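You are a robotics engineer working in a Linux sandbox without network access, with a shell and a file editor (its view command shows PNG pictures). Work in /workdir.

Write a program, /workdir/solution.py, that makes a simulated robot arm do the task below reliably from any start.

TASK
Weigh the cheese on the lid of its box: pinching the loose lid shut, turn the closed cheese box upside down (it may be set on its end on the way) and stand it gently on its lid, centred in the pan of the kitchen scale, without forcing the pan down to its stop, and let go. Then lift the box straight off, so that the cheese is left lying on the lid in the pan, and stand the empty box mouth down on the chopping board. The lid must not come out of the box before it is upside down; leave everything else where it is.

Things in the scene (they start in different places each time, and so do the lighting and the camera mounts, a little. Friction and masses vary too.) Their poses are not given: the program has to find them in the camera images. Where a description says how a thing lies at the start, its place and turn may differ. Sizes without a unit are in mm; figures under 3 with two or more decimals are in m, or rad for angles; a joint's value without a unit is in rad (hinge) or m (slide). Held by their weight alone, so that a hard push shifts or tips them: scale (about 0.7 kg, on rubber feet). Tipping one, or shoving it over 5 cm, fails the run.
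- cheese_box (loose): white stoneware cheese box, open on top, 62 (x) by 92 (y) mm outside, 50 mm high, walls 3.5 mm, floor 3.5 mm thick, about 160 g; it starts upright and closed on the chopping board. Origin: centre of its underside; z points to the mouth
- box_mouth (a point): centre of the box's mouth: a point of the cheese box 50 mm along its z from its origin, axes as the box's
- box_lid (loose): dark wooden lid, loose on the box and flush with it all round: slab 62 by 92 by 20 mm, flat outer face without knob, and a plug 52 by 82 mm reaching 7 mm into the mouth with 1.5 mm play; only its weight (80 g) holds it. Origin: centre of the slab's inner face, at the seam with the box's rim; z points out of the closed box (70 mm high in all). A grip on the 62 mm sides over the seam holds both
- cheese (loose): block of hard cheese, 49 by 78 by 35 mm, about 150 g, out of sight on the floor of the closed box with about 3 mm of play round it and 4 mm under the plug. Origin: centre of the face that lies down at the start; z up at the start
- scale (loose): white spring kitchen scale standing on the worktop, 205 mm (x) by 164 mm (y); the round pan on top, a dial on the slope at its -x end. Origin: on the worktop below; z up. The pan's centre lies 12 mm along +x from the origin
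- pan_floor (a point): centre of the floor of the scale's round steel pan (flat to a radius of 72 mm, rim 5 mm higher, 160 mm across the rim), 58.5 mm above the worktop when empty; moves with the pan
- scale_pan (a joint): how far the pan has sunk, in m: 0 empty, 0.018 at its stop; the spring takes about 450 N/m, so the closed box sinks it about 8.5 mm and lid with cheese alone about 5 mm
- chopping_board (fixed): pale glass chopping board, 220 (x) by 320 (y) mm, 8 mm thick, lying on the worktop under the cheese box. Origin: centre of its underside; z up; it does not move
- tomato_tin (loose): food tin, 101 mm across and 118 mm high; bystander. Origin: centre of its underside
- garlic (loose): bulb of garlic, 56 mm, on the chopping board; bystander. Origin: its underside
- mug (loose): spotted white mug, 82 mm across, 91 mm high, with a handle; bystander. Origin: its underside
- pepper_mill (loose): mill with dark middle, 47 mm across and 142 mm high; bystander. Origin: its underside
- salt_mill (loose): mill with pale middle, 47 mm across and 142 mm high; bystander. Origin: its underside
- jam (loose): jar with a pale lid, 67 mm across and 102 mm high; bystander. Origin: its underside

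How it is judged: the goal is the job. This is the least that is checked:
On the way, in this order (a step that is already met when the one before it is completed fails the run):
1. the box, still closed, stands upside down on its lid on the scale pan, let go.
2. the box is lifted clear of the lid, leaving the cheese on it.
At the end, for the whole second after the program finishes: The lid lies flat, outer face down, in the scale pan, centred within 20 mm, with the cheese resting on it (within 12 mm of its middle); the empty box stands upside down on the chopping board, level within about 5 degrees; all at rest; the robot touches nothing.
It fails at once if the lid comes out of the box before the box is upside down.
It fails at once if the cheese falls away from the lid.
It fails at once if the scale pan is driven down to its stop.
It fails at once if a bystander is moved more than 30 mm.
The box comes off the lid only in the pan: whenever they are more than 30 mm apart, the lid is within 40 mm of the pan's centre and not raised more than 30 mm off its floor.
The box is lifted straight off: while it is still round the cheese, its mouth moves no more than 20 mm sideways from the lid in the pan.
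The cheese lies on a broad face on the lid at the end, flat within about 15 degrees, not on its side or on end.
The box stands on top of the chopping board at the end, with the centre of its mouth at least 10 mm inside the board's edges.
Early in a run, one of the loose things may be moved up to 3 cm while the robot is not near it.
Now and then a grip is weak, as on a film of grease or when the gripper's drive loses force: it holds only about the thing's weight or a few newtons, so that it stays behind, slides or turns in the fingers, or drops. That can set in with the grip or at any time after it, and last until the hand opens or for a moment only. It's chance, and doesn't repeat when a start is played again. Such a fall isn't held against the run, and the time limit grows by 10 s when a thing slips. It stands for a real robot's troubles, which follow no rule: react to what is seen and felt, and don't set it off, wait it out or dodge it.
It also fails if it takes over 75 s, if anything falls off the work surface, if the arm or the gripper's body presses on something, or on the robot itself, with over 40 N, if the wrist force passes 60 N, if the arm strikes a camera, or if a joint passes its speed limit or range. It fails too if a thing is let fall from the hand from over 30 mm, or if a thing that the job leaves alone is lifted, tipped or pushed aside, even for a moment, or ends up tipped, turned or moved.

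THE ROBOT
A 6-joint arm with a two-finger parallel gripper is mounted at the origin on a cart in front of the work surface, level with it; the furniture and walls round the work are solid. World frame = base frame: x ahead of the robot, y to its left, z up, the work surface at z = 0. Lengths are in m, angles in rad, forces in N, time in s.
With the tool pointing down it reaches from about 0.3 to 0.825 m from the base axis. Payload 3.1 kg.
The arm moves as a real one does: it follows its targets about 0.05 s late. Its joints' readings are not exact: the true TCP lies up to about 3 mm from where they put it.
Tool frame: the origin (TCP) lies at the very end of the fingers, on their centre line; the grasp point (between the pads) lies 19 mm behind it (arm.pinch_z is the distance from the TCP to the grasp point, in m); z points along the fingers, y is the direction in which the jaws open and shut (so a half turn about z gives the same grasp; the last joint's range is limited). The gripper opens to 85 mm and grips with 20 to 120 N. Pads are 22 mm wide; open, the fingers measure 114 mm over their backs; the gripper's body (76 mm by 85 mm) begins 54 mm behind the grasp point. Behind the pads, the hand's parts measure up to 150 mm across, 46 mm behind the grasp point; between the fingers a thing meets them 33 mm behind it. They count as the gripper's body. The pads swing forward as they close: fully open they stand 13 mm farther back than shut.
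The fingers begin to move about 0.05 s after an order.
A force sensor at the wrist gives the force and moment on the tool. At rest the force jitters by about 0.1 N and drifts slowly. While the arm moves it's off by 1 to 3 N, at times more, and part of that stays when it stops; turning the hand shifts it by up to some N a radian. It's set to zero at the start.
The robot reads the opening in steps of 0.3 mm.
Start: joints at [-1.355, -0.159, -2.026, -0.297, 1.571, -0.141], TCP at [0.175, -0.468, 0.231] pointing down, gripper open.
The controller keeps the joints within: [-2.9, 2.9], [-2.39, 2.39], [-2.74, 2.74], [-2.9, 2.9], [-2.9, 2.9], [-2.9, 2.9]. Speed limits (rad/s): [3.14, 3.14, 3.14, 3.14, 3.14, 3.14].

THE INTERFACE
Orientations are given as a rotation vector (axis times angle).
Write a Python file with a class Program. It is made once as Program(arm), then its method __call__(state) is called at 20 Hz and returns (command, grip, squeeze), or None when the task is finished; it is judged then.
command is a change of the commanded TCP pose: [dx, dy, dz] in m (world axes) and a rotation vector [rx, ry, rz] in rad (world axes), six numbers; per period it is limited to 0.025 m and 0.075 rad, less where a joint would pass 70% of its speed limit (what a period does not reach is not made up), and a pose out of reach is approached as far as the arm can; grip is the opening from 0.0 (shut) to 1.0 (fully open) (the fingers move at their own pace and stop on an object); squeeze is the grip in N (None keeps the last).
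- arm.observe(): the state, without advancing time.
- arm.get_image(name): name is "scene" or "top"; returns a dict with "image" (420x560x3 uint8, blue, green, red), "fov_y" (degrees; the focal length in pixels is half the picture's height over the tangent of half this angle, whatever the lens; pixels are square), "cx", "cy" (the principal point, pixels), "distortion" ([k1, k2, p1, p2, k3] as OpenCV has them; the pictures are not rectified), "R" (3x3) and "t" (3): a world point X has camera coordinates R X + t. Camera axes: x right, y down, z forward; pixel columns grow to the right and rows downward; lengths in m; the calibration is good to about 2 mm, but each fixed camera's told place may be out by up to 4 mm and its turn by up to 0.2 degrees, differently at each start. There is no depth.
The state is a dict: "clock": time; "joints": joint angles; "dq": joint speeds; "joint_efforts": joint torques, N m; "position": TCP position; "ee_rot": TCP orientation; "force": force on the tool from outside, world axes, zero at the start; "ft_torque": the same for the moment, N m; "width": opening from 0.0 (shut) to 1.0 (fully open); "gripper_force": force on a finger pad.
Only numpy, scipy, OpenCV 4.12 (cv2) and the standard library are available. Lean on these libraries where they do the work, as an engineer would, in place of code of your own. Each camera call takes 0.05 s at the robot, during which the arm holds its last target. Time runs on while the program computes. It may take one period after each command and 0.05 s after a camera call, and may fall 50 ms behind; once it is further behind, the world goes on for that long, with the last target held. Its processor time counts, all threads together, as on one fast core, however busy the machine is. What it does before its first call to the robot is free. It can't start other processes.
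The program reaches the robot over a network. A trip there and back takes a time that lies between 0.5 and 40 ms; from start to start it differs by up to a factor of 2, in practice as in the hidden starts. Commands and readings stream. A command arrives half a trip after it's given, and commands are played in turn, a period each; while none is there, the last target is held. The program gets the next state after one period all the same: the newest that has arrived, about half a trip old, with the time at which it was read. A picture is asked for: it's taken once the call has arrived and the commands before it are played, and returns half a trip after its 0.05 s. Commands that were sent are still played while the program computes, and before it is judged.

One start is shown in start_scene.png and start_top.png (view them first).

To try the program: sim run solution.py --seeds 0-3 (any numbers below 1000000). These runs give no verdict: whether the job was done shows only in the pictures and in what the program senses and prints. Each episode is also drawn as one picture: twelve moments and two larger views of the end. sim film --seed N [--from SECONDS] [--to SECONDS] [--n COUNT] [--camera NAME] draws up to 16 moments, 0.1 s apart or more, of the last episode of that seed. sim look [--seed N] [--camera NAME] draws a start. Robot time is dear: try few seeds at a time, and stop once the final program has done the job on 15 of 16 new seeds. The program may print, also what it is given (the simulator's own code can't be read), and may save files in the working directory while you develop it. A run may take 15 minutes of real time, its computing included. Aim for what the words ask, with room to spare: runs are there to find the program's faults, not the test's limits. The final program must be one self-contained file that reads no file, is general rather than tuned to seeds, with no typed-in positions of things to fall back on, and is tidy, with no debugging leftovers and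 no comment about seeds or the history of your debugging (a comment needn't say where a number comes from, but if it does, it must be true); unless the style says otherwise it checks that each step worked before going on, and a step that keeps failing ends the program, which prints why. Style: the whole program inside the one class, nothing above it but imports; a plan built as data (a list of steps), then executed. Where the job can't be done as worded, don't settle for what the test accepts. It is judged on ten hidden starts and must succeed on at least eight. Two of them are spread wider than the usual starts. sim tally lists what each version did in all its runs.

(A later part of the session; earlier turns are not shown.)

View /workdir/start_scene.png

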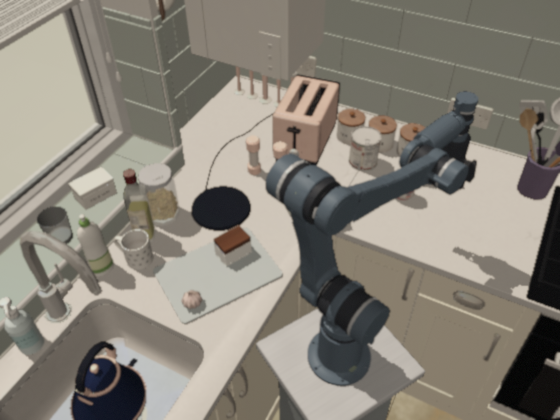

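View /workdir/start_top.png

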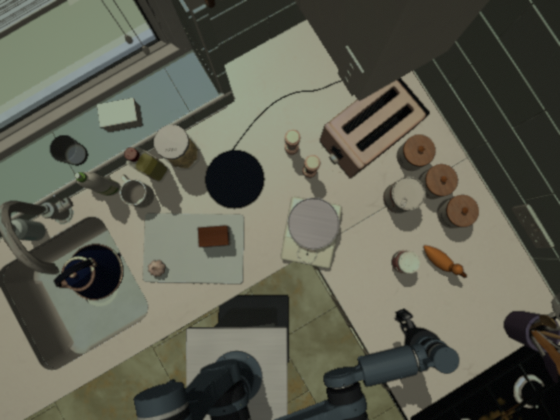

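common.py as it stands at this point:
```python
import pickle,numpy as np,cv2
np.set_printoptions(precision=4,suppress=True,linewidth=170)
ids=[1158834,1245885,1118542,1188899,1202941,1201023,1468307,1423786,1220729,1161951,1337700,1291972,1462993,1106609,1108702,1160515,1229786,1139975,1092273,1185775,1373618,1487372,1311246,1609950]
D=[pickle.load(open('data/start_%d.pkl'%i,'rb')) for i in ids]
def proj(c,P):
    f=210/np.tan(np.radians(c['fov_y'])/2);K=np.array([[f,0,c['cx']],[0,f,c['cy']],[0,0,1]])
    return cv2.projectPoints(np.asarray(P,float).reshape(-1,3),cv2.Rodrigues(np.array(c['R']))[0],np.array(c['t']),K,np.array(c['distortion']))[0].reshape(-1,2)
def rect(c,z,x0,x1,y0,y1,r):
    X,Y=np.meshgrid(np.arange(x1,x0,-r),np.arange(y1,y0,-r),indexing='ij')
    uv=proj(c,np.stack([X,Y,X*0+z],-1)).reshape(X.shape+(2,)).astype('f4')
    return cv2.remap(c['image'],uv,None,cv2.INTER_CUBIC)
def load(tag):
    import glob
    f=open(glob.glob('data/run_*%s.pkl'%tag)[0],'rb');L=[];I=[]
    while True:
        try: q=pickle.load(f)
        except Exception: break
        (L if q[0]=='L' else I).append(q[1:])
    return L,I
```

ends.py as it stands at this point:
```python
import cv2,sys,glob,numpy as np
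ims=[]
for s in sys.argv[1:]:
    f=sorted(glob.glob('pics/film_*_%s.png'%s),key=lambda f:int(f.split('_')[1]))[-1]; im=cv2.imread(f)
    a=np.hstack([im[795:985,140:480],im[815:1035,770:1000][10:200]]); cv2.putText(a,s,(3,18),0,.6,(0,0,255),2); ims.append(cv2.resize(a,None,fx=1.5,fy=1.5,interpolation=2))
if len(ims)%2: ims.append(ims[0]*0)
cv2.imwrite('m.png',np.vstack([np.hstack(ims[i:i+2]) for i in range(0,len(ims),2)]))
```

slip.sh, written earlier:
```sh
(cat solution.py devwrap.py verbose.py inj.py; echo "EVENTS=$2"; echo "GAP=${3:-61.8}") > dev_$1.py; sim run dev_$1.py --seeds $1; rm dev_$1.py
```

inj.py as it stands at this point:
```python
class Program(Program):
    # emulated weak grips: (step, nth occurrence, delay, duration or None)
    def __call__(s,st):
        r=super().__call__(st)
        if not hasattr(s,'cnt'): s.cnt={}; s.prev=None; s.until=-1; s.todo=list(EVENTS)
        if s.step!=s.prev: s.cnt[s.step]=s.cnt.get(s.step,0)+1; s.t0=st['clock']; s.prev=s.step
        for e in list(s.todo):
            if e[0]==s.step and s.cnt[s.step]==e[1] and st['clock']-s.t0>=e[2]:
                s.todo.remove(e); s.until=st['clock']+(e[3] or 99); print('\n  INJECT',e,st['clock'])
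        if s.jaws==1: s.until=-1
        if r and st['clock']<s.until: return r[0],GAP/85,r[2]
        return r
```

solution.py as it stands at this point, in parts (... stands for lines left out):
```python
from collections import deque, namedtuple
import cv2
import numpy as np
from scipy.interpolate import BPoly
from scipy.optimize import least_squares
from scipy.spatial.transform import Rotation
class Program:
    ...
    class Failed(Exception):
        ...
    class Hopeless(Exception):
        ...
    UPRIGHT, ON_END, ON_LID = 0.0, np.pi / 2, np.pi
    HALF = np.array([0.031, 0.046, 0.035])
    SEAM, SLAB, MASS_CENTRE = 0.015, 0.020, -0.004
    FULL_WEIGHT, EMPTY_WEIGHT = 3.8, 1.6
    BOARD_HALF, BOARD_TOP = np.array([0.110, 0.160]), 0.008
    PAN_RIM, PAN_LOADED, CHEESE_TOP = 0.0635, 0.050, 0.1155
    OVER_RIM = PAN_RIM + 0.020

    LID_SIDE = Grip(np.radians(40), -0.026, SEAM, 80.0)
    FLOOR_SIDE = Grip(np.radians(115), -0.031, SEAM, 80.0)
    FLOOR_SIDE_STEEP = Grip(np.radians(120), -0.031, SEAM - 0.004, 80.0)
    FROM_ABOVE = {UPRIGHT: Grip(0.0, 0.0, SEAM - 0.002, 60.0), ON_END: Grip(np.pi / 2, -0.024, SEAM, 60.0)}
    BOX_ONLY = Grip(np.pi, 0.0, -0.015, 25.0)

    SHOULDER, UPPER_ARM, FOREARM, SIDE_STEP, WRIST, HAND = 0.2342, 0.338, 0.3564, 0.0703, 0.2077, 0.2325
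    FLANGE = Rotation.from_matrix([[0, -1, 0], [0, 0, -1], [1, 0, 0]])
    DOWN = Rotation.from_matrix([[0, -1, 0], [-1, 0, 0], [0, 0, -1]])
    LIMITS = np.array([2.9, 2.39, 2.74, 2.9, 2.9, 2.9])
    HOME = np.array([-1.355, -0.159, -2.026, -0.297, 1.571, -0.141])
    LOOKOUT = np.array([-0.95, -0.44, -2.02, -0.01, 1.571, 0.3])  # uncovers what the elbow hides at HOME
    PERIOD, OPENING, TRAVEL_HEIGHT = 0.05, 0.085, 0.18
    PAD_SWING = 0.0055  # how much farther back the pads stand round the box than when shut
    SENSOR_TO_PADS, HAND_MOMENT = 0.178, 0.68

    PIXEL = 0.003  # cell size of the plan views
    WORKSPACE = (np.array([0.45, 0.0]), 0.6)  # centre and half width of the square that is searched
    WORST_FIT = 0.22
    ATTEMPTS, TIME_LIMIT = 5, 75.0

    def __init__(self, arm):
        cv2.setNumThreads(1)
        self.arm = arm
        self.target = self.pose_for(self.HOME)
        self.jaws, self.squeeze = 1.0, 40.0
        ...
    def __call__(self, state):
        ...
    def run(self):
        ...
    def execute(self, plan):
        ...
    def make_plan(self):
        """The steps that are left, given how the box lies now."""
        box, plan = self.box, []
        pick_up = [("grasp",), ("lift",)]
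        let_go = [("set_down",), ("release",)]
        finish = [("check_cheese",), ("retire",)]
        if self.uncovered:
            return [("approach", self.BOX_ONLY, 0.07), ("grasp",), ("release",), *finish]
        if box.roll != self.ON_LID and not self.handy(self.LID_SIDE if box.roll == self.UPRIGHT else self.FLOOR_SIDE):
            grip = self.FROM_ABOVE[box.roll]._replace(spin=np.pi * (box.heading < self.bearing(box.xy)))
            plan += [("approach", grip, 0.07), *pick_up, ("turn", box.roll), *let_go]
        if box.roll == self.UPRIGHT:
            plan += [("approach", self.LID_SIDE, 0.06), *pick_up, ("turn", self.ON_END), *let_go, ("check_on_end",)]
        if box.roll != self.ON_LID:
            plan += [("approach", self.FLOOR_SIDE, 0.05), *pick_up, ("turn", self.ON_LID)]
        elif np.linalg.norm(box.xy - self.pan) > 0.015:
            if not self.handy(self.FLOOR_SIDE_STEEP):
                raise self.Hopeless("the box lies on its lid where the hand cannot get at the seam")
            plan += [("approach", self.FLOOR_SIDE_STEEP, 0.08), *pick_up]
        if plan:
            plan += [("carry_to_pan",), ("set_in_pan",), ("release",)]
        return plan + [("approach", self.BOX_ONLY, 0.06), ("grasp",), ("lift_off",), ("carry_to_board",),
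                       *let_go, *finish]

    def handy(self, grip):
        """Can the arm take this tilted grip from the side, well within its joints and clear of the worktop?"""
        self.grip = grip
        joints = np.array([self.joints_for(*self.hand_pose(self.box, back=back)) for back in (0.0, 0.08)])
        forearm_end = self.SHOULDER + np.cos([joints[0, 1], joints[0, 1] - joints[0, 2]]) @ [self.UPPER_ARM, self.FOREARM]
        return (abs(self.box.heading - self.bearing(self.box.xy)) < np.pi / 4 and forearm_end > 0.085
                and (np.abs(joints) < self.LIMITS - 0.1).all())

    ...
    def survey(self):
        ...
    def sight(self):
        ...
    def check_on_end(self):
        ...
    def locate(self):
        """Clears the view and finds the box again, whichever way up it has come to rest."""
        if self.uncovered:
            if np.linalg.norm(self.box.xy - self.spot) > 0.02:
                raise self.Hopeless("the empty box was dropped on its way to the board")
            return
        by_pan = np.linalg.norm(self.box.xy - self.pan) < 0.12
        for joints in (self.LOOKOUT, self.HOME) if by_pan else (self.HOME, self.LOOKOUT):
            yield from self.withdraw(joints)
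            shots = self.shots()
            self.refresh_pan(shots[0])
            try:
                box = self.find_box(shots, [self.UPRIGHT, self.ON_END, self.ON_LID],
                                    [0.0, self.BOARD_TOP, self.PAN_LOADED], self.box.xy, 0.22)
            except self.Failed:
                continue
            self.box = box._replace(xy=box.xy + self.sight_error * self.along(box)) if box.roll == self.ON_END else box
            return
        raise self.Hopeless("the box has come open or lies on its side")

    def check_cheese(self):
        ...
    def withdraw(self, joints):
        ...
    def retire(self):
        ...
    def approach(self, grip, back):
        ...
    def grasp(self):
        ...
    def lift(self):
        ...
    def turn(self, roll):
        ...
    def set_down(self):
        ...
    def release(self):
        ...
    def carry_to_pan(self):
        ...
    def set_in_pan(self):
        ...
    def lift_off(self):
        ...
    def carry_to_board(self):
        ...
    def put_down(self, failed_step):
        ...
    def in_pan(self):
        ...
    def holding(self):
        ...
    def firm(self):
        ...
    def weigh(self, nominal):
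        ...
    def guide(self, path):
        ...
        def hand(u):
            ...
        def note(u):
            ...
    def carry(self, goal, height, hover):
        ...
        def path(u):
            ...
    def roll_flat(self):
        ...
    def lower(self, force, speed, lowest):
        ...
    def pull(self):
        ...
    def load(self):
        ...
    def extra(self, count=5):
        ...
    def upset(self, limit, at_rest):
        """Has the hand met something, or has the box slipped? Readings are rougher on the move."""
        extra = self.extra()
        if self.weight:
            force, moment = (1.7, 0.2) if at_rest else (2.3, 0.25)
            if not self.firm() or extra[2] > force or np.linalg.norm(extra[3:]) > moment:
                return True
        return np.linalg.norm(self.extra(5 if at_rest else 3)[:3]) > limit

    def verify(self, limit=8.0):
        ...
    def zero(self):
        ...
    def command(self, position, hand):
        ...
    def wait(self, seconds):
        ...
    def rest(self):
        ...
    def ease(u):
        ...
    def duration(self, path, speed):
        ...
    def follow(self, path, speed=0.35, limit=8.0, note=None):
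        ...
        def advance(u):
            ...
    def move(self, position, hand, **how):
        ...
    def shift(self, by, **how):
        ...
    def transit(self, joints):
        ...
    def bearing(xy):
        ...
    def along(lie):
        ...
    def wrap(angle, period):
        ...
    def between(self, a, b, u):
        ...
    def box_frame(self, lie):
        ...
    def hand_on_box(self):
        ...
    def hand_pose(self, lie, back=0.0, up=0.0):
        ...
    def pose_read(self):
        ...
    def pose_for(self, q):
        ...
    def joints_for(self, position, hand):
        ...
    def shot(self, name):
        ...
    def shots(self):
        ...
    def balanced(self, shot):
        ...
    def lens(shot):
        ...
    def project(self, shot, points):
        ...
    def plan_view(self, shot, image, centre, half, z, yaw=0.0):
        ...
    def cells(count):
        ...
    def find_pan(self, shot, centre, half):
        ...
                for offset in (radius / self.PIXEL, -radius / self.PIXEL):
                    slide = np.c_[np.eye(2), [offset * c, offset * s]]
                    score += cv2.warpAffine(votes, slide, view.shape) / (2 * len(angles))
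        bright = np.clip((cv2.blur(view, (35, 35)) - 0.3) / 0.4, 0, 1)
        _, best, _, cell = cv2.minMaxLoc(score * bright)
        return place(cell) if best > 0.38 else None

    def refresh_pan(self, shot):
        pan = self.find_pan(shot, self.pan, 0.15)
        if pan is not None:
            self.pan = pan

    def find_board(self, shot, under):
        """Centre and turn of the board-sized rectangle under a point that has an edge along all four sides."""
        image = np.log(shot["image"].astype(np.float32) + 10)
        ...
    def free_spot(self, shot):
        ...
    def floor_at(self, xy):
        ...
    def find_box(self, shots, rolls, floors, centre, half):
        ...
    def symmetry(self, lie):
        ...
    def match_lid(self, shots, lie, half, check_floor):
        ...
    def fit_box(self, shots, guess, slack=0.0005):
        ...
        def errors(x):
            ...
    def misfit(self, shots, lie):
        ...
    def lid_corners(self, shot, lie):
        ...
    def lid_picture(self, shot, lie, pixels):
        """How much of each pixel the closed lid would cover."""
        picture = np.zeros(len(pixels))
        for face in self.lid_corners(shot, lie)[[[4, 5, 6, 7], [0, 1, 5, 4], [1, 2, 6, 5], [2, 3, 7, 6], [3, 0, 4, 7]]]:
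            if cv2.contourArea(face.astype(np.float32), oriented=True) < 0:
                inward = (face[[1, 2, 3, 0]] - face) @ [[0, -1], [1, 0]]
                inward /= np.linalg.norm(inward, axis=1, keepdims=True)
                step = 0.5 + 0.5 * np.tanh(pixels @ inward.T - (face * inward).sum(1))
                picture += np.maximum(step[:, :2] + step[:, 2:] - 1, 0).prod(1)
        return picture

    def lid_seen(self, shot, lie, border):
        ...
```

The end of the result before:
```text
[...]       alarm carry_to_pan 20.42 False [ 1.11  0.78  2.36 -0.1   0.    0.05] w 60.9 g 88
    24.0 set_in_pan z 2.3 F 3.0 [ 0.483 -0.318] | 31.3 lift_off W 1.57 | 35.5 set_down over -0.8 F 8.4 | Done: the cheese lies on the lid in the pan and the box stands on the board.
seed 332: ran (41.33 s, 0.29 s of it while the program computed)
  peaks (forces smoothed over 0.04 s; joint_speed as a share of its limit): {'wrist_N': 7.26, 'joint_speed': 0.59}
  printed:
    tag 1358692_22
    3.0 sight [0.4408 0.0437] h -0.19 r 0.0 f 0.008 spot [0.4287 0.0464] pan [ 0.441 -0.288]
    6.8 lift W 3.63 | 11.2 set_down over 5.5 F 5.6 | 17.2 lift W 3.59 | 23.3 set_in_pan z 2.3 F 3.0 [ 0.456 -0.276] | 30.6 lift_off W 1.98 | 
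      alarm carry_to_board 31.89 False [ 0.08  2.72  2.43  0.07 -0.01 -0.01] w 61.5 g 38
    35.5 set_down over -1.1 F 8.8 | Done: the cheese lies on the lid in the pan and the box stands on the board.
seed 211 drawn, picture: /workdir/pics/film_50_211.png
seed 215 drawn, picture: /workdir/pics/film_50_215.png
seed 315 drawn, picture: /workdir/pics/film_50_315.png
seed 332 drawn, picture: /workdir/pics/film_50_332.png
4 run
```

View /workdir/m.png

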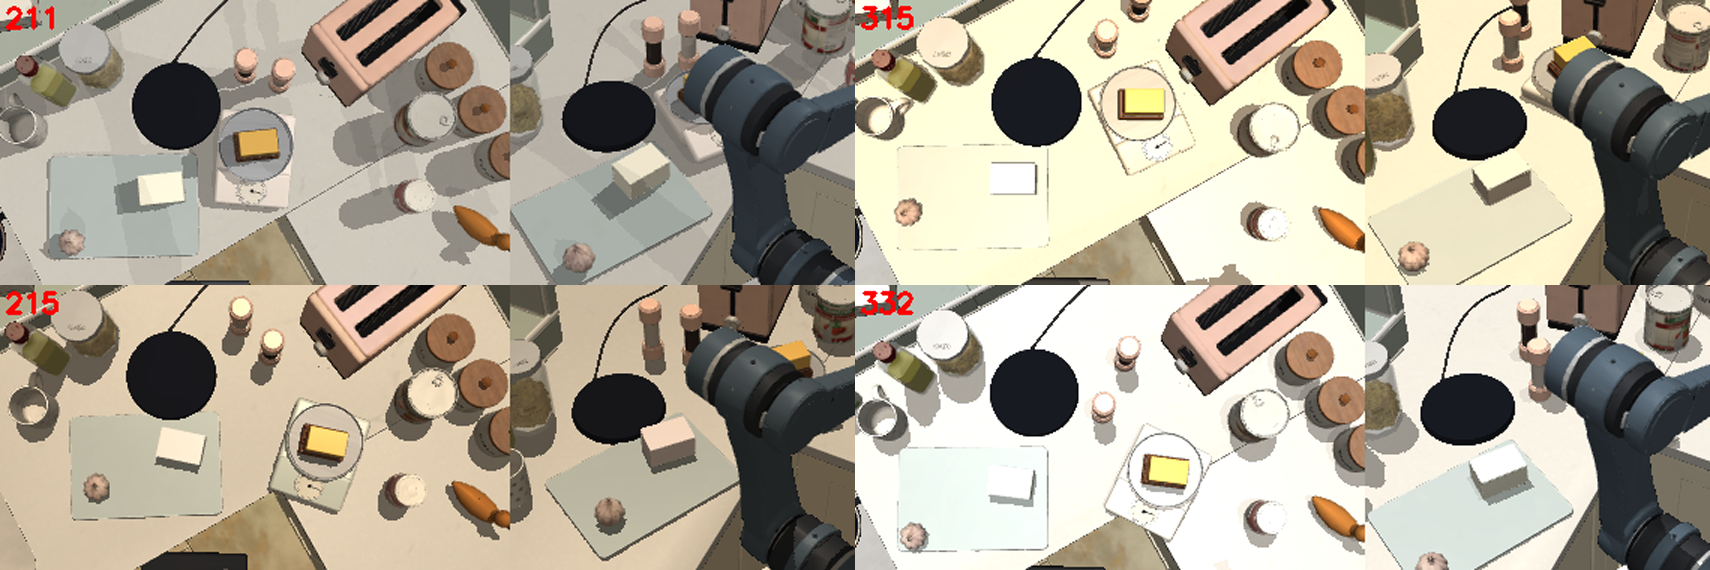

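```bash
cd /workdir; cat > t8.py <<'E'
from common import *; from solution import Program; import glob
class A:
    pinch_z=.0187
    def get_image(s,n): return s.d
S=[(f[10:13],dict(D[0]['top'],image=cv2.imread(f))) for f in sorted(glob.glob('looks/top_*'))]+[('d%d'%i,d['top']) for i,d in enumerate(D)]
R=[];ims={}
for name,sh in S:
    a=A(); a.d=sh; P=Program(a); t=P.shot('top'); pan=P.find_pan(t,*P.WORKSPACE)
    v,place=P.plan_view(t,t['red'],pan+[.05,.1],.22,.125); im=P.plan_view(t,t['image'],pan+[.05,.1],.22,.125)[0]
    br=P.plan_view(t,P.balanced(t)[...,2],pan+[.05,.1],.22,.125)[0]
    m=((v>.085)&(br>.45)).astype('u1'); m=cv2.morphologyEx(m,cv2.MORPH_CLOSE,cv2.getStructuringElement(2,(11,11))); m=cv2.morphologyEx(m,cv2.MORPH_OPEN,cv2.getStructuringElement(2,(7,7)))
    pts=place(np.argwhere(m)[:,::-1]); pts=pts[(pts[:,0]>.54)&(pts[:,1]<-.02)]
    h=P.bearing(pan)+np.arcsin(.22/np.linalg.norm(pan)); al=np.array([-np.sin(h),np.cos(h)]); ac=np.array([al[1],-al[0]])
    s=(pts-pan)@al; c=abs((pts-pan)@ac); w=np.interp(s,[.02,.05,.095,.11,.3],[.057,.075,.075,.045,.045]); ok=(s>0)&(s<.28)
    cl=(c-w)[ok].min() if ok.any() else 1
    n=cv2.connectedComponents(m)[0]-1
    R.append((cl,name,n,pan)); im=im.copy(); im[cv2.morphologyEx(m,cv2.MORPH_GRADIENT,np.ones((2,2)))>0]=(0,0,255); ims[name]=cv2.resize(im.transpose(1,0,2)[::-1,::-1],None,fx=2,fy=2)
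R.sort(key=lambda r:r[0]); print([(round(r[0]*1e3),r[1]) for r in R[:20]]); print([(round(r[0]*1e3),r[1]) for r in R[-6:]])
sel=[r[1] for r in R[:12]+R[-6:]]+['d4','d5','d6','d8','d15','d22']
cv2.imwrite('m.png',np.vstack([np.hstack([ims[n] for n in sel[j:j+6]]) for j in range(0,24,6)]))
E
python3 t8.py
```

View /workdir/m.png

```text
[(-45, '215'), (1, '232'), (6, '325'), (10, '329'), (12, '357'), (12, '333'), (13, '242'), (18, '216'), (18, '277'), (20, '260'), (21, '239'), (22, '341'), (24, '289'), (24, '209'), (24, '296'), (24, '212'), (24, '326'), (25, 'd4'), (25, '265'), (26, '204')]
[(114, '238'), (116, 'd2'), (119, 'd21'), (122, '305'), (131, '218'), (177, '254')]
```

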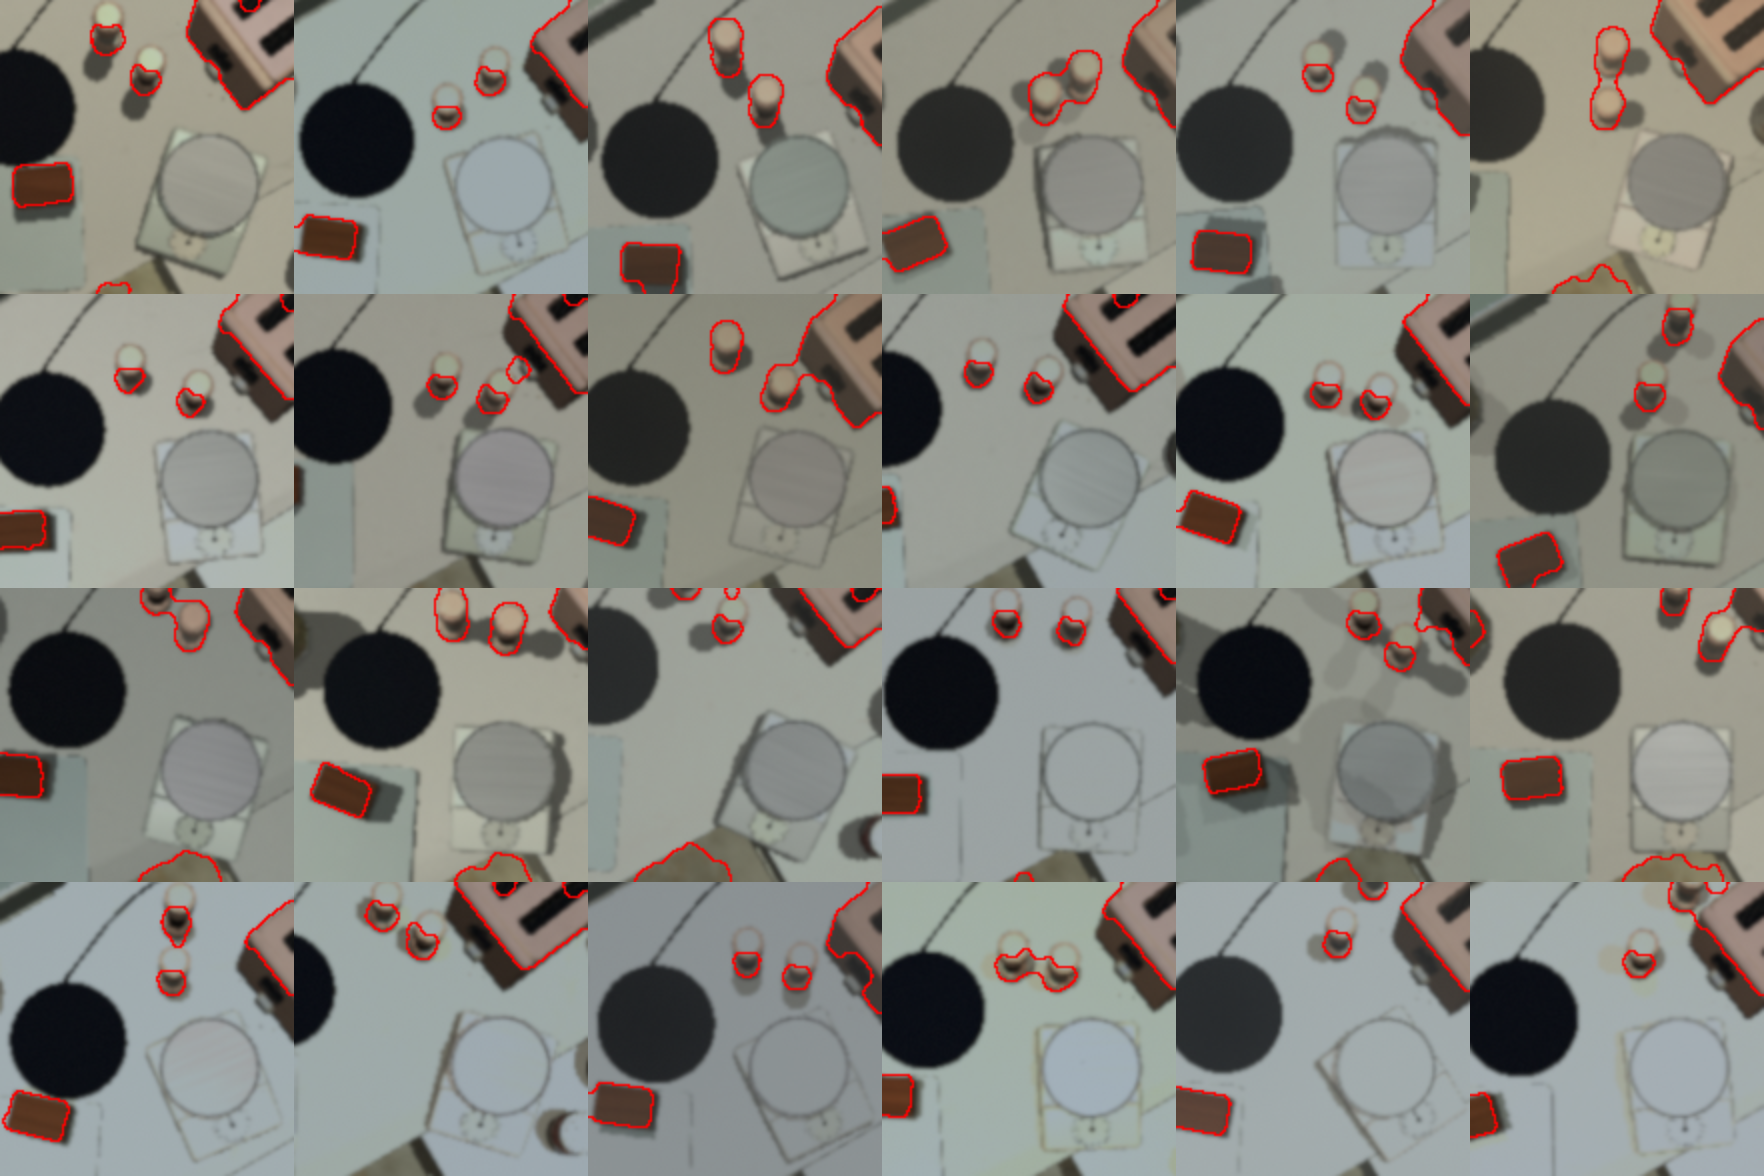

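```bash
cd /workdir; sed -i 's/else (2.3, 0.25)/else (3.0, 0.25)/' solution.py
sed -i "s/        r=super().__call__(st)/        if GAP==0 and st['clock']<getattr(s,'until',-1): st=dict(st,gripper_force=5.)\n        r=super().__call__(st)/; s/if r and st\['clock'\]<s.until/if r and GAP and st['clock']<s.until/" inj.py
sh slip.sh 120 "[('turn',2,1.3,None),('carry_to_board',1,0.6,None)]" 0;  sh slip.sh 121 "[('lift_off',1,1.2,None),('set_down',2,0.1,None)]"; python3 ends.py 120 121
```

View /workdir/m.png

```text
seed 120: ran (63.48 s, 0.62 s of it while the program computed)
  peaks (forces smoothed over 0.04 s; joint_speed as a share of its limit): {'wrist_N': 20.54, 'joint_speed': 0.58}
  printed:
    tag 1496567_23
    3.0 sight [0.4856 0.0329] h -0.07 r 0.0 f 0.008 spot [0.4623 0.014 ] pan [ 0.567 -0.21 ]
    6.9 lift W 4.39 | 10.7 set_down over 9.6 F 5.1 | 16.7 lift W 3.89 | 
      INJECT ('turn', 2, 1.3, None) 17.9583
    
      alarm turn 18.01 False [-0.01 -0.99 -1.28  0.05  0.02  0.  ] w 60.9 g 5
    
      alarm turn 18.51 True [-0.46 -0.34 -0.51  0.03  0.    0.  ] w 60.9 g 5
    
      alarm turn 18.81 True [-0.37 -0.2  -0.26  0.03  0.02  0.01] w 60.9 g 5
    18.8 s, turn: the box has slipped
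    25.1 locate [0.4677 0.003 ] h 0.02 r 3.1 f 0.008 spot [0.4623 0.014 ] pan [ 0.561 -0.189]
    31.7 lift W 4.22 | 35.3 set_in_pan z 1.4 F 3.9 [ 0.561 -0.189] | 42.5 lift_off W 1.74 | 
      INJECT ('carry_to_board', 1, 0.6, None) 43.1
    
      alarm carry_to_board 43.15 False [ 1.09 -0.79  0.45 -0.08 -0.04  0.01] w 61.5 g 5
    
      alarm carry_to_board 43.65 True [-0.11  0.14  0.14  0.01 -0.    0.01] w 61.5 g 5
    
      alarm carry_to_board 43.95 True [-0.03  0.09  0.21  0.    0.    0.  ] w 61.5 g 5
    44.0 s, carry_to_board: the box has slipped
    55.1 locate [0.4623 0.014 ] h 0.06 r 3.1 f -0.012 spot [0.4623 0.014 ] pan [ 0.561 -0.189]
    Done: the cheese lies on the lid in the pan and the box stands on the board.
seed 120 drawn, picture: /workdir/pics/film_51_120.png
1 run
seed 121: ran (34.58 s, 0.28 s of it while the program computed)
  peaks (forces smoothed over 0.04 s; joint_speed as a share of its limit): {'wrist_N': 5.33, 'joint_speed': 0.59}
  printed:
    tag 1491993_24
    3.1 sight [0.4745 0.0633] h -0.07 r 0.0 f 0.008 spot [0.4475 0.0274] pan [ 0.507 -0.333]
    6.9 lift W 3.54 | 11.4 set_down over 5.7 F 6.8 | 17.4 lift W 3.96 | 23.2 set_in_pan z 2.5 F 3.3 [ 0.51  -0.315] | 
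      INJECT ('lift_off', 1, 1.2, None) 30.0833
    30.4 lift_off W 1.59 | 
      alarm carry_to_board 30.63 False [ 0.05 -0.52  0.67  0.01 -0.01 -0.01] w 61.7 g 0
    
      alarm carry_to_board 31.13 True [ 0.21 -0.26  1.47  0.01 -0.   -0.  ] w 61.7 g 0
    
      alarm carry_to_board 31.43 True [ 0.14 -0.2   1.73  0.   -0.    0.  ] w 61.7 g 0
    31.4 s, carry_to_board: the box has slipped
    Giving up at locate: the empty box was dropped on its way to the board
seed 121 drawn, picture: /workdir/pics/film_52_121.png
1 run
```

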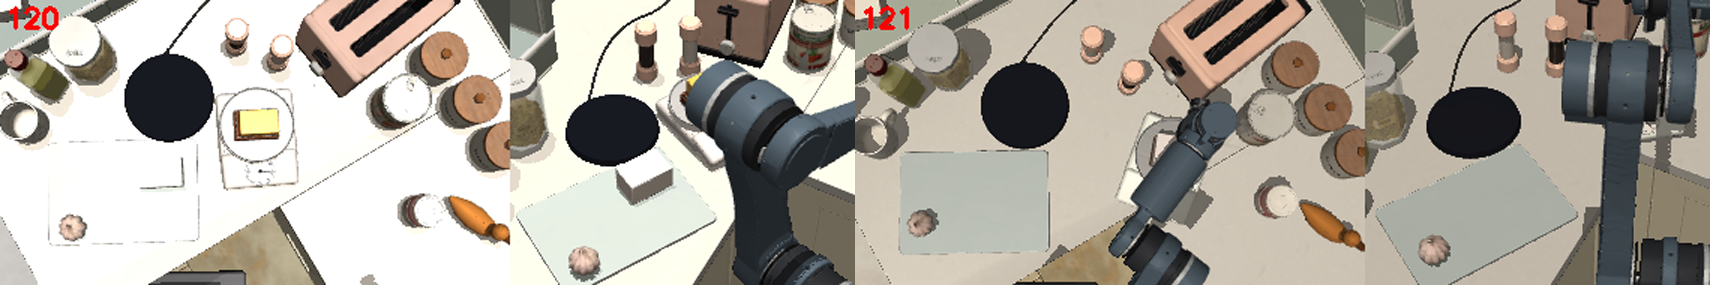

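```bash
cd /workdir; cat > edit7.py <<'EOF'
s=open('solution.py').read()
def rep(a,b):
    global s
    assert s.count(a)==1,a
    s=s.replace(a,b)
rep('''        if self.uncovered:
            if np.linalg.norm(self.box.xy - self.spot) > 0.02:
                raise self.Hopeless("the empty box was dropped on its way to the board")
            return
''','''        if self.uncovered:
            if np.linalg.norm(self.box.xy - self.spot) < 0.02:
                return  # the empty box is hard to see, so the plan feels for it there
            if np.linalg.norm(self.box.xy - self.pan) > 0.03:
                raise self.Hopeless("the empty box was dropped on its way to the board")
            self.uncovered = False  # it may have dropped back onto its lid
''')
rep('''            if not self.firm() or extra[2]''','''            # The empty box is best taken on to the board even in a weak grip.
            held = self.holding() if self.grip is self.BOX_ONLY else self.firm()
            if not held or extra[2]''')
rep("        forearm_end = self.SHOULDER + np.cos([joints[0, 1], joints[0, 1] - joints[0, 2]]) @ [self.UPPER_ARM, self.FOREARM]\n",
"        _, shoulder, elbow = joints[0, :3]\n        forearm_end = self.SHOULDER + self.UPPER_ARM * np.cos(shoulder) + self.FOREARM * np.cos(shoulder - elbow)\n")
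rep("        for face in self.lid_corners(shot, lie)[[[4, 5, 6, 7], [0, 1, 5, 4], [1, 2, 6, 5], [2, 3, 7, 6], [3, 0, 4, 7]]]:",
"        faces = [[4, 5, 6, 7], [0, 1, 5, 4], [1, 2, 6, 5], [2, 3, 7, 6], [3, 0, 4, 7]]\n        for face in self.lid_corners(shot, lie)[faces]:")
rep("    ATTEMPTS, TIME","    ATTEMPTS, TIME")
rep("    WORST_FIT = 0.22\n","    WORST_FIT = 0.22  # the largest misfit that still counts as the box\n")
rep("    SHOULDER, UPPER_ARM","    # The arm: link lengths, the tool's turn on the last joint, and poses in joint angles.\n    SHOULDER, UPPER_ARM")
rep("    LID_SIDE = Grip","    # The first two pinch the lid to the box, one for each quarter turn; the steep one keeps the hand off a flat top.\n    LID_SIDE = Grip")
s=s.replace("keeps the hand off a flat top","is for a box on its lid")
rep("SENSOR_TO_PADS, HAND_MOMENT = 0.178, 0.68","SENSOR_TO_PADS, HAND_MOMENT = 0.178, 0.68  # m; N m from the hand's own weight when it is level")
rep('''    def refresh_pan(self, shot):
''','''    def refresh_pan(self, shot):
        """Follows a scale that has been nudged; keeps the last place if the pan is hidden."""
''')
open('solution.py','w').write(s)
EOF
python3 edit7.py; awk 'length>120' solution.py; sed -n 1,345p solution.py
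```

```bash
cd /workdir; sh slip.sh 121 "[('lift_off',1,1.2,None),('set_down',2,0.1,None)]"; python3 ends.py 121
```

```text
from collections import deque, namedtuple

import cv2
import numpy as np
from scipy.interpolate import BPoly
from scipy.optimize import least_squares
from scipy.spatial.transform import Rotation


class Program:
    """Weighs the cheese on the lid of its box.

    The closed box is rolled over in two quarter turns, low over the board and pinched across the seam,
    with a change of grip while it stands on its end. It is then stood in the pan and lifted off its lid.
    When a step fails, the box is put down, looked for again, and a new plan is made from how it lies.
    """

    class Failed(Exception):
        """A step did not work; another attempt may."""

    class Hopeless(Exception):
        """The job cannot be finished."""

    # The box's frame has its origin in the middle of the closed box, y along its length and z through the lid.
    # How it lies: place, height of what it rests on, turn about the vertical, roll about its own x.
    Lie = namedtuple("Lie", "xy floor heading roll")
    # A grip in the box's frame: the hand's tilt about x (0 comes in through the lid), the middle of the pads,
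    # the force, and an optional half turn of the hand.
    Grip = namedtuple("Grip", "tilt y z squeeze spin", defaults=[0.0])

    UPRIGHT, ON_END, ON_LID = 0.0, np.pi / 2, np.pi
    HALF = np.array([0.031, 0.046, 0.035])
    SEAM, SLAB, MASS_CENTRE = 0.015, 0.020, -0.004
    FULL_WEIGHT, EMPTY_WEIGHT = 3.8, 1.6
    BOARD_HALF, BOARD_TOP = np.array([0.110, 0.160]), 0.008
    PAN_RIM, PAN_LOADED, CHEESE_TOP = 0.0635, 0.050, 0.1155
    OVER_RIM = PAN_RIM + 0.020

    # The first two pinch the lid to the box, one for each quarter turn; the steep one is for a box on its lid.
    LID_SIDE = Grip(np.radians(40), -0.026, SEAM, 80.0)
    FLOOR_SIDE = Grip(np.radians(115), -0.031, SEAM, 80.0)
    FLOOR_SIDE_STEEP = Grip(np.radians(120), -0.031, SEAM - 0.004, 80.0)
    FROM_ABOVE = {UPRIGHT: Grip(0.0, 0.0, SEAM - 0.002, 60.0), ON_END: Grip(np.pi / 2, -0.024, SEAM, 60.0)}
    BOX_ONLY = Grip(np.pi, 0.0, -0.015, 25.0)

    # The arm: link lengths, the tool's turn on the last joint, and poses in joint angles.
    SHOULDER, UPPER_ARM, FOREARM, SIDE_STEP, WRIST, HAND = 0.2342, 0.338, 0.3564, 0.0703, 0.2077, 0.2325
    FLANGE = Rotation.from_matrix([[0, -1, 0], [0, 0, -1], [1, 0, 0]])
    DOWN = Rotation.from_matrix([[0, -1, 0], [-1, 0, 0], [0, 0, -1]])
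    LIMITS = np.array([2.9, 2.39, 2.74, 2.9, 2.9, 2.9])
    HOME = np.array([-1.355, -0.159, -2.026, -0.297, 1.571, -0.141])
    LOOKOUT = np.array([-0.95, -0.44, -2.02, -0.01, 1.571, 0.3])  # uncovers what the elbow hides at HOME
    PERIOD, OPENING, TRAVEL_HEIGHT = 0.05, 0.085, 0.18
    PAD_SWING = 0.0055  # how much farther back the pads stand round the box than when shut
    SENSOR_TO_PADS, HAND_MOMENT = 0.178, 0.68  # m; N m from the hand's own weight when it is level

    PIXEL = 0.003  # cell size of the plan views
    WORKSPACE = (np.array([0.45, 0.0]), 0.6)  # centre and half width of the square that is searched
    WORST_FIT = 0.22  # the largest misfit that still counts as the box
    ATTEMPTS, TIME_LIMIT = 5, 75.0

    def __init__(self, arm):
        cv2.setNumThreads(1)
        self.arm = arm
        self.target = self.pose_for(self.HOME)
        self.jaws, self.squeeze = 1.0, 40.0
        self.state = self.step = self.grip = None
        self.box = self.pan = self.board = self.spot = None
        self.weight, self.uncovered = 0.0, False
        self.overhang = 0.0  # how much sooner than expected the box last met the board
        self.sight_error = 0.004  # how far beyond where it is seen the hand finds the box; a typical value until felt
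        self.loads, self.tare = deque(maxlen=5), np.zeros(6)
        self.camera_shift = {"top": np.zeros(3), "scene": np.zeros(3)}
        self.script = self.run()

    def __call__(self, state):
        self.state = state
        self.loads.append(self.load())
        command = next(self.script, None)
        return None if command is None else (command, self.jaws, self.squeeze)

    # ---- The plan

    def run(self):
        opening = [("survey",), ("sight",)]
        for _ in range(self.ATTEMPTS):
            try:
                yield from self.execute(opening)
                yield from self.execute(self.make_plan())
                print("Done: the cheese lies on the lid in the pan and the box stands on the board.")
                return
            except self.Failed as why:
                print(f"{self.state['clock']:.1f} s, {self.step}: {why}")
                if self.spot is None:
                    opening = [("withdraw", self.LOOKOUT), ("survey",), ("sight",)]
                else:
                    opening = [("put_down", self.step), ("release",), ("locate",)]
            except self.Hopeless as why:
                print(f"Giving up at {self.step}: {why}")
                return
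        print(f"Giving up at {self.step}: {self.ATTEMPTS} attempts have failed")

    def execute(self, plan):
        for self.step, *arguments in plan:
            yield from getattr(self, self.step)(*arguments)

    def make_plan(self):
        """The steps that are left, given how the box lies now."""
        box, plan = self.box, []
        pick_up = [("grasp",), ("lift",)]
        let_go = [("set_down",), ("release",)]
        finish = [("check_cheese",), ("retire",)]
        if self.uncovered:
            return [("approach", self.BOX_ONLY, 0.07), ("grasp",), ("release",), *finish]
        if box.roll != self.ON_LID and not self.handy(self.LID_SIDE if box.roll == self.UPRIGHT else self.FLOOR_SIDE):
            grip = self.FROM_ABOVE[box.roll]._replace(spin=np.pi * (box.heading < self.bearing(box.xy)))
            plan += [("approach", grip, 0.07), *pick_up, ("turn", box.roll), *let_go]
        if box.roll == self.UPRIGHT:
            plan += [("approach", self.LID_SIDE, 0.06), *pick_up, ("turn", self.ON_END), *let_go, ("check_on_end",)]
        if box.roll != self.ON_LID:
            plan += [("approach", self.FLOOR_SIDE, 0.05), *pick_up, ("turn", self.ON_LID)]
        elif np.linalg.norm(box.xy - self.pan) > 0.015:
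            if not self.handy(self.FLOOR_SIDE_STEEP):
                raise self.Hopeless("the box lies on its lid where the hand cannot get at the seam")
            plan += [("approach", self.FLOOR_SIDE_STEEP, 0.08), *pick_up]
        if plan:
            plan += [("carry_to_pan",), ("set_in_pan",), ("release",)]
        return plan + [("approach", self.BOX_ONLY, 0.06), ("grasp",), ("lift_off",), ("carry_to_board",),
                       *let_go, *finish]

    def handy(self, grip):
        """Can the arm take this tilted grip from the side, well within its joints and clear of the worktop?"""
        self.grip = grip
        joints = np.array([self.joints_for(*self.hand_pose(self.box, back=back)) for back in (0.0, 0.08)])
        _, shoulder, elbow = joints[0, :3]
        forearm_end = self.SHOULDER + self.UPPER_ARM * np.cos(shoulder) + self.FOREARM * np.cos(shoulder - elbow)
        return (abs(self.box.heading - self.bearing(self.box.xy)) < np.pi / 4 and forearm_end > 0.085
                and (np.abs(joints) < self.LIMITS - 0.1).all())

    # ---- Steps that look

    def survey(self):
        """Finds the pan, the box and the board, and makes the two cameras agree on the box."""
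        yield from self.wait(0.05)
        shots = self.shots()
        self.pan = self.find_pan(shots[0], *self.WORKSPACE)
        if self.pan is None:
            raise self.Failed("the scale's pan is not to be seen")
        box = self.find_box(shots, [self.UPRIGHT], [self.BOARD_TOP], *self.WORKSPACE)
        self.box, _, apart = self.fit_box(shots, box, slack=0.004)
        self.board = self.find_board(shots[0], self.box.xy)
        self.spot = self.free_spot(shots[0])
        self.camera_shift["top"][:2] += 0.3 * apart
        self.camera_shift["scene"][:2] -= 0.7 * apart

    def sight(self):
        """A second look with the hand close by, in case the box or its neighbour has been moved."""
        self.box = self.box._replace(heading=self.bearing(self.box.xy))
        yield from self.approach(self.LID_SIDE, 0.12)
        yield from self.wait(0.15)
        shots = self.shots()
        self.box = self.find_box(shots, [self.UPRIGHT], [self.BOARD_TOP], self.box.xy, 0.13)
        self.spot = self.free_spot(shots[0])

    def check_on_end(self):
        """Checks that the box stands, and corrects the seam's place for the next grip."""
        yield from self.wait(0.05)
        top = self.shot("top")
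        seen, misfit, _ = self.fit_box([top], self.box)
        if misfit > 2 * self.WORST_FIT or np.linalg.norm(seen.xy - self.box.xy) > 0.015:
            raise self.Failed("the box is not standing on its end where it was put")
        # The height at which the box's end met the board tells how far hand and camera disagree along the box.
        self.sight_error = np.clip(self.overhang, 0.0, 0.008)
        along = self.along(self.box)
        error = np.clip((seen.xy - self.box.xy) @ along + self.overhang, 0.0, 0.007)
        self.box = self.box._replace(xy=self.box.xy + error * along)
        self.refresh_pan(top)

    def locate(self):
        """Clears the view and finds the box again, whichever way up it has come to rest."""
        if self.uncovered:
            if np.linalg.norm(self.box.xy - self.spot) < 0.02:
                return  # the empty box is hard to see, so the plan feels for it there
            if np.linalg.norm(self.box.xy - self.pan) > 0.03:
                raise self.Hopeless("the empty box was dropped on its way to the board")
            self.uncovered = False  # it may have dropped back onto its lid
        by_pan = np.linalg.norm(self.box.xy - self.pan) < 0.12
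        for joints in (self.LOOKOUT, self.HOME) if by_pan else (self.HOME, self.LOOKOUT):
            yield from self.withdraw(joints)
            shots = self.shots()
            self.refresh_pan(shots[0])
            try:
                box = self.find_box(shots, [self.UPRIGHT, self.ON_END, self.ON_LID],
                                    [0.0, self.BOARD_TOP, self.PAN_LOADED], self.box.xy, 0.22)
            except self.Failed:
                continue
            self.box = box._replace(xy=box.xy + self.sight_error * self.along(box)) if box.roll == self.ON_END else box
            return
        raise self.Hopeless("the box has come open or lies on its side")

    def check_cheese(self):
        yield from self.wait(0.05)
        top = self.shot("top")
        blue, green, _ = cv2.split(self.balanced(top))
        view, place = self.plan_view(top, (green - blue) / (green + 0.1), self.pan, 0.07, self.CHEESE_TOP)
        cheese = np.argwhere((view > 0.25) & (self.plan_view(top, green, self.pan, 0.07, self.CHEESE_TOP)[0] > 0.45))
        if len(cheese) * self.PIXEL ** 2 < 0.75 * 0.049 * 0.078:
            raise self.Hopeless("the cheese is not to be seen lying flat in the pan")
        if np.linalg.norm(place(cheese.mean(0)[::-1]) - self.pan) > 0.02:
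            raise self.Hopeless("the cheese is not in the middle of the pan")

    # ---- Steps that move

    def withdraw(self, joints):
        yield from self.shift([0, 0, max(self.TRAVEL_HEIGHT - self.target[0][2], 0)])
        yield from self.transit(joints)
        yield from self.wait(0.15)

    def retire(self):
        """The hand is already clear of everything; it goes home if there is time to spare."""
        if self.state["clock"] < self.TIME_LIMIT - 8:
            yield from self.withdraw(self.HOME)

    def approach(self, grip, back):
        """Brings the open hand in line with a grip, some way short of it."""
        self.grip = grip
        position, hand = self.hand_pose(self.box, back=back)
        if np.linalg.norm(position - self.target[0]) > 0.2 or (hand * self.target[1].inv()).magnitude() > 1.5:
            yield from self.shift([0, 0, max(self.TRAVEL_HEIGHT - self.target[0][2], 0)])
            yield from self.transit(self.joints_for(np.r_[position[:2], max(position[2], self.TRAVEL_HEIGHT)], hand))
        yield from self.move(position, hand)

    def grasp(self):
        speed, limit = (0.05, 2.5) if self.in_pan() else (0.08, 4.0)
        yield from self.move(*self.hand_pose(self.box, back=0.05))
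        yield from self.zero()
        yield from self.move(*self.hand_pose(self.box), speed=speed, limit=limit)
        yield from self.zero()
        self.jaws, self.squeeze = 0.0, self.grip.squeeze
        yield from self.wait(0.45)
        if not self.holding():
            raise self.Failed("the fingers did not close on the box's sides")

    def lift(self):
        yield from self.move(*self.hand_pose(self.box, up=0.016 if self.in_pan() else 0.008), speed=0.04, limit=30)
        yield from self.weigh(self.FULL_WEIGHT)

    def turn(self, roll):
        """Rolls the box to the free spot, with its lowest edge just clear of the board."""
        goal = self.Lie(self.spot, self.BOARD_TOP, self.bearing(self.spot), roll)
        if self.box.floor != self.BOARD_TOP:
            yield from self.carry(goal._replace(heading=self.box.heading, roll=self.box.roll), self.OVER_RIM, 0.008)
        start = self.box
        last = 0.008 if roll == start.roll else 0.017
        yield from self.guide(lambda u: (self.between(start, goal, u), 0.008 + u ** 3 * (last - 0.008)))

    def set_down(self):
        yield from self.verify()
        level = self.hand_pose(self.box)[0][2]
        if not (yield from self.lower(self.extra()[2] + 2.0, 0.006, level - 0.012)):
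            raise self.Failed("the box did not meet the board")
        self.overhang = self.state["position"][2] - level
        if self.overhang > 0.015 and not self.uncovered:
            raise self.Failed("the box has moved in the fingers")

    def release(self):
        self.jaws, self.weight = 1.0, 0.0
        yield from self.wait(0.45)
        if self.state["width"] < 0.9:
            yield from self.wait(0.45)
        if self.state["width"] < 0.9:
            raise self.Hopeless("the fingers do not open")
        yield from self.shift(self.target[1].apply([0, 0, -0.065]), speed=0.2, limit=30)
        yield from self.zero()

    def carry_to_pan(self):
        self.refresh_pan(self.shot("top"))
        # With this heading the wrist lies beside the pan, a little nearer to the robot than square to the arm.
        heading = self.bearing(self.pan) + np.arcsin(0.22 / np.linalg.norm(self.pan))
        yield from self.carry(self.Lie(self.pan, self.PAN_LOADED, heading, self.ON_LID), self.OVER_RIM, 0.021)

    def set_in_pan(self):
        yield from self.verify()
        level = self.hand_pose(self.box)[0][2]
        if not (yield from self.lower(self.extra()[2] + 0.8 * self.weight, 0.015, level - 0.008)):
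            raise self.Failed("the pan did not take the box's weight")
        if self.state["position"][2] > level + 0.012:
            raise self.Failed("the box has turned in the fingers")

    def lift_off(self):
        yield from self.move(*self.hand_pose(self.box, up=0.014), speed=0.04)
        yield from self.weigh(self.EMPTY_WEIGHT)
        yield from self.move(*self.hand_pose(self.box, up=0.075), speed=0.14)
        self.uncovered = True

    def carry_to_board(self):
        # Without its lid the box stands lower by the slab. The last stretch is felt for, in case it has slid.
        goal = self.Lie(self.spot, self.BOARD_TOP - self.SLAB, self.box.heading, self.ON_LID)
        yield from self.carry(goal, self.box.floor + 0.075, 0.030)
        yield from self.wait(0.15)
        if (yield from self.lower(2.5, 0.025, self.hand_pose(goal, up=0.005)[0][2])):
            yield from self.shift([0, 0, 0.005], limit=60)

    def put_down(self, failed_step):
        """After a failed step: stands a box that is still between the fingers flat on something."""
        if self.jaws == 1.0 or not self.holding() or failed_step == "grasp":
            return
        self.weight = 0.0
        yield from self.rest()
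        nominal = self.EMPTY_WEIGHT if self.grip is self.BOX_ONLY else self.FULL_WEIGHT
        if abs(self.extra()[2]) < 0.3 * nominal and np.linalg.norm(self.extra()[3:]) < 0.2:
            return  # it already stands by itself
        if np.linalg.norm(self.box.xy - self.pan) < 0.04 and not self.uncovered:
            level = self.hand_pose(self.box._replace(floor=self.PAN_LOADED))[0][2]
            yield from self.lower(-0.2 * nominal, 0.015, level - 0.006)
            return
        if failed_step in ("carry_to_pan", "carry_to_board") or self.in_pan():
            self.box = self.box._replace(xy=self.spot, floor=self.BOARD_TOP - self.SLAB * self.uncovered)
            yield from self.shift([0, 0, 0.03], speed=0.1, limit=20)
            yield from self.move(np.r_[self.hand_pose(self.box)[0][:2], self.target[0][2]], self.target[1],
                                 speed=0.2, limit=20)
        else:
            yield from self.roll_flat()
        # Lightly held and pressed down, a box that is askew swivels between the pads until it stands flat.
        self.squeeze = 20.0
        yield from self.lower(8.0, 0.02, self.hand_pose(self.box, up=-0.003)[0][2])

    # ---- Handling the box

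    def in_pan(self):
        return self.box.floor > self.BOARD_TOP + 1e-6

    def holding(self):
        return abs(self.state["width"] * self.OPENING - 2 * self.HALF[0]) < 0.005

    def firm(self):
        return self.holding() and self.state["gripper_force"] > 0.5 * self.squeeze

    def weigh(self, nominal):
        """Checks that what was meant to come up has come up, and expects its weight from now on."""
        yield from self.rest()
        weight = -self.extra()[2]
        if not 0.6 * nominal < weight < nominal + 1.6:
            raise self.Failed(f"{weight:.1f} N came up with the hand instead of about {nominal} N")
        if not self.firm():
```

```text
seed 121: ran (40.26 s, 0.34 s of it while the program computed)
  peaks (forces smoothed over 0.04 s; joint_speed as a share of its limit): {'wrist_N': 17.82, 'joint_speed': 0.59}
  printed:
    tag 1491993_25
    3.1 sight [0.4745 0.0634] h -0.07 r 0.0 f 0.008 spot [0.4475 0.0274] pan [ 0.507 -0.333]
    7.0 lift W 3.36 | 11.4 set_down over 5.7 F 6.4 | 17.4 lift W 3.64 | 23.2 set_in_pan z 2.8 F 3.2 [ 0.51  -0.315] | 
      INJECT ('lift_off', 1, 1.2, None) 30.0917
    30.4 lift_off W 1.63 | 
      alarm carry_to_board 31.39 False [ 1.89 -1.2   3.53 -0.01 -0.01 -0.  ] w 61.7 g 0
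    
      INJECT ('set_down', 2, 0.1, None) 34.0417
    
      alarm set_down 34.34 True [-0.07 -0.23  1.79  0.02 -0.    0.01] w 61.7 g 0
    37.4 set_down over -9.9 F 14.9 | Giving up at check_cheese: the cheese is not to be seen lying flat in the pan
seed 121 drawn, picture: /workdir/pics/film_53_121.png
1 run
```

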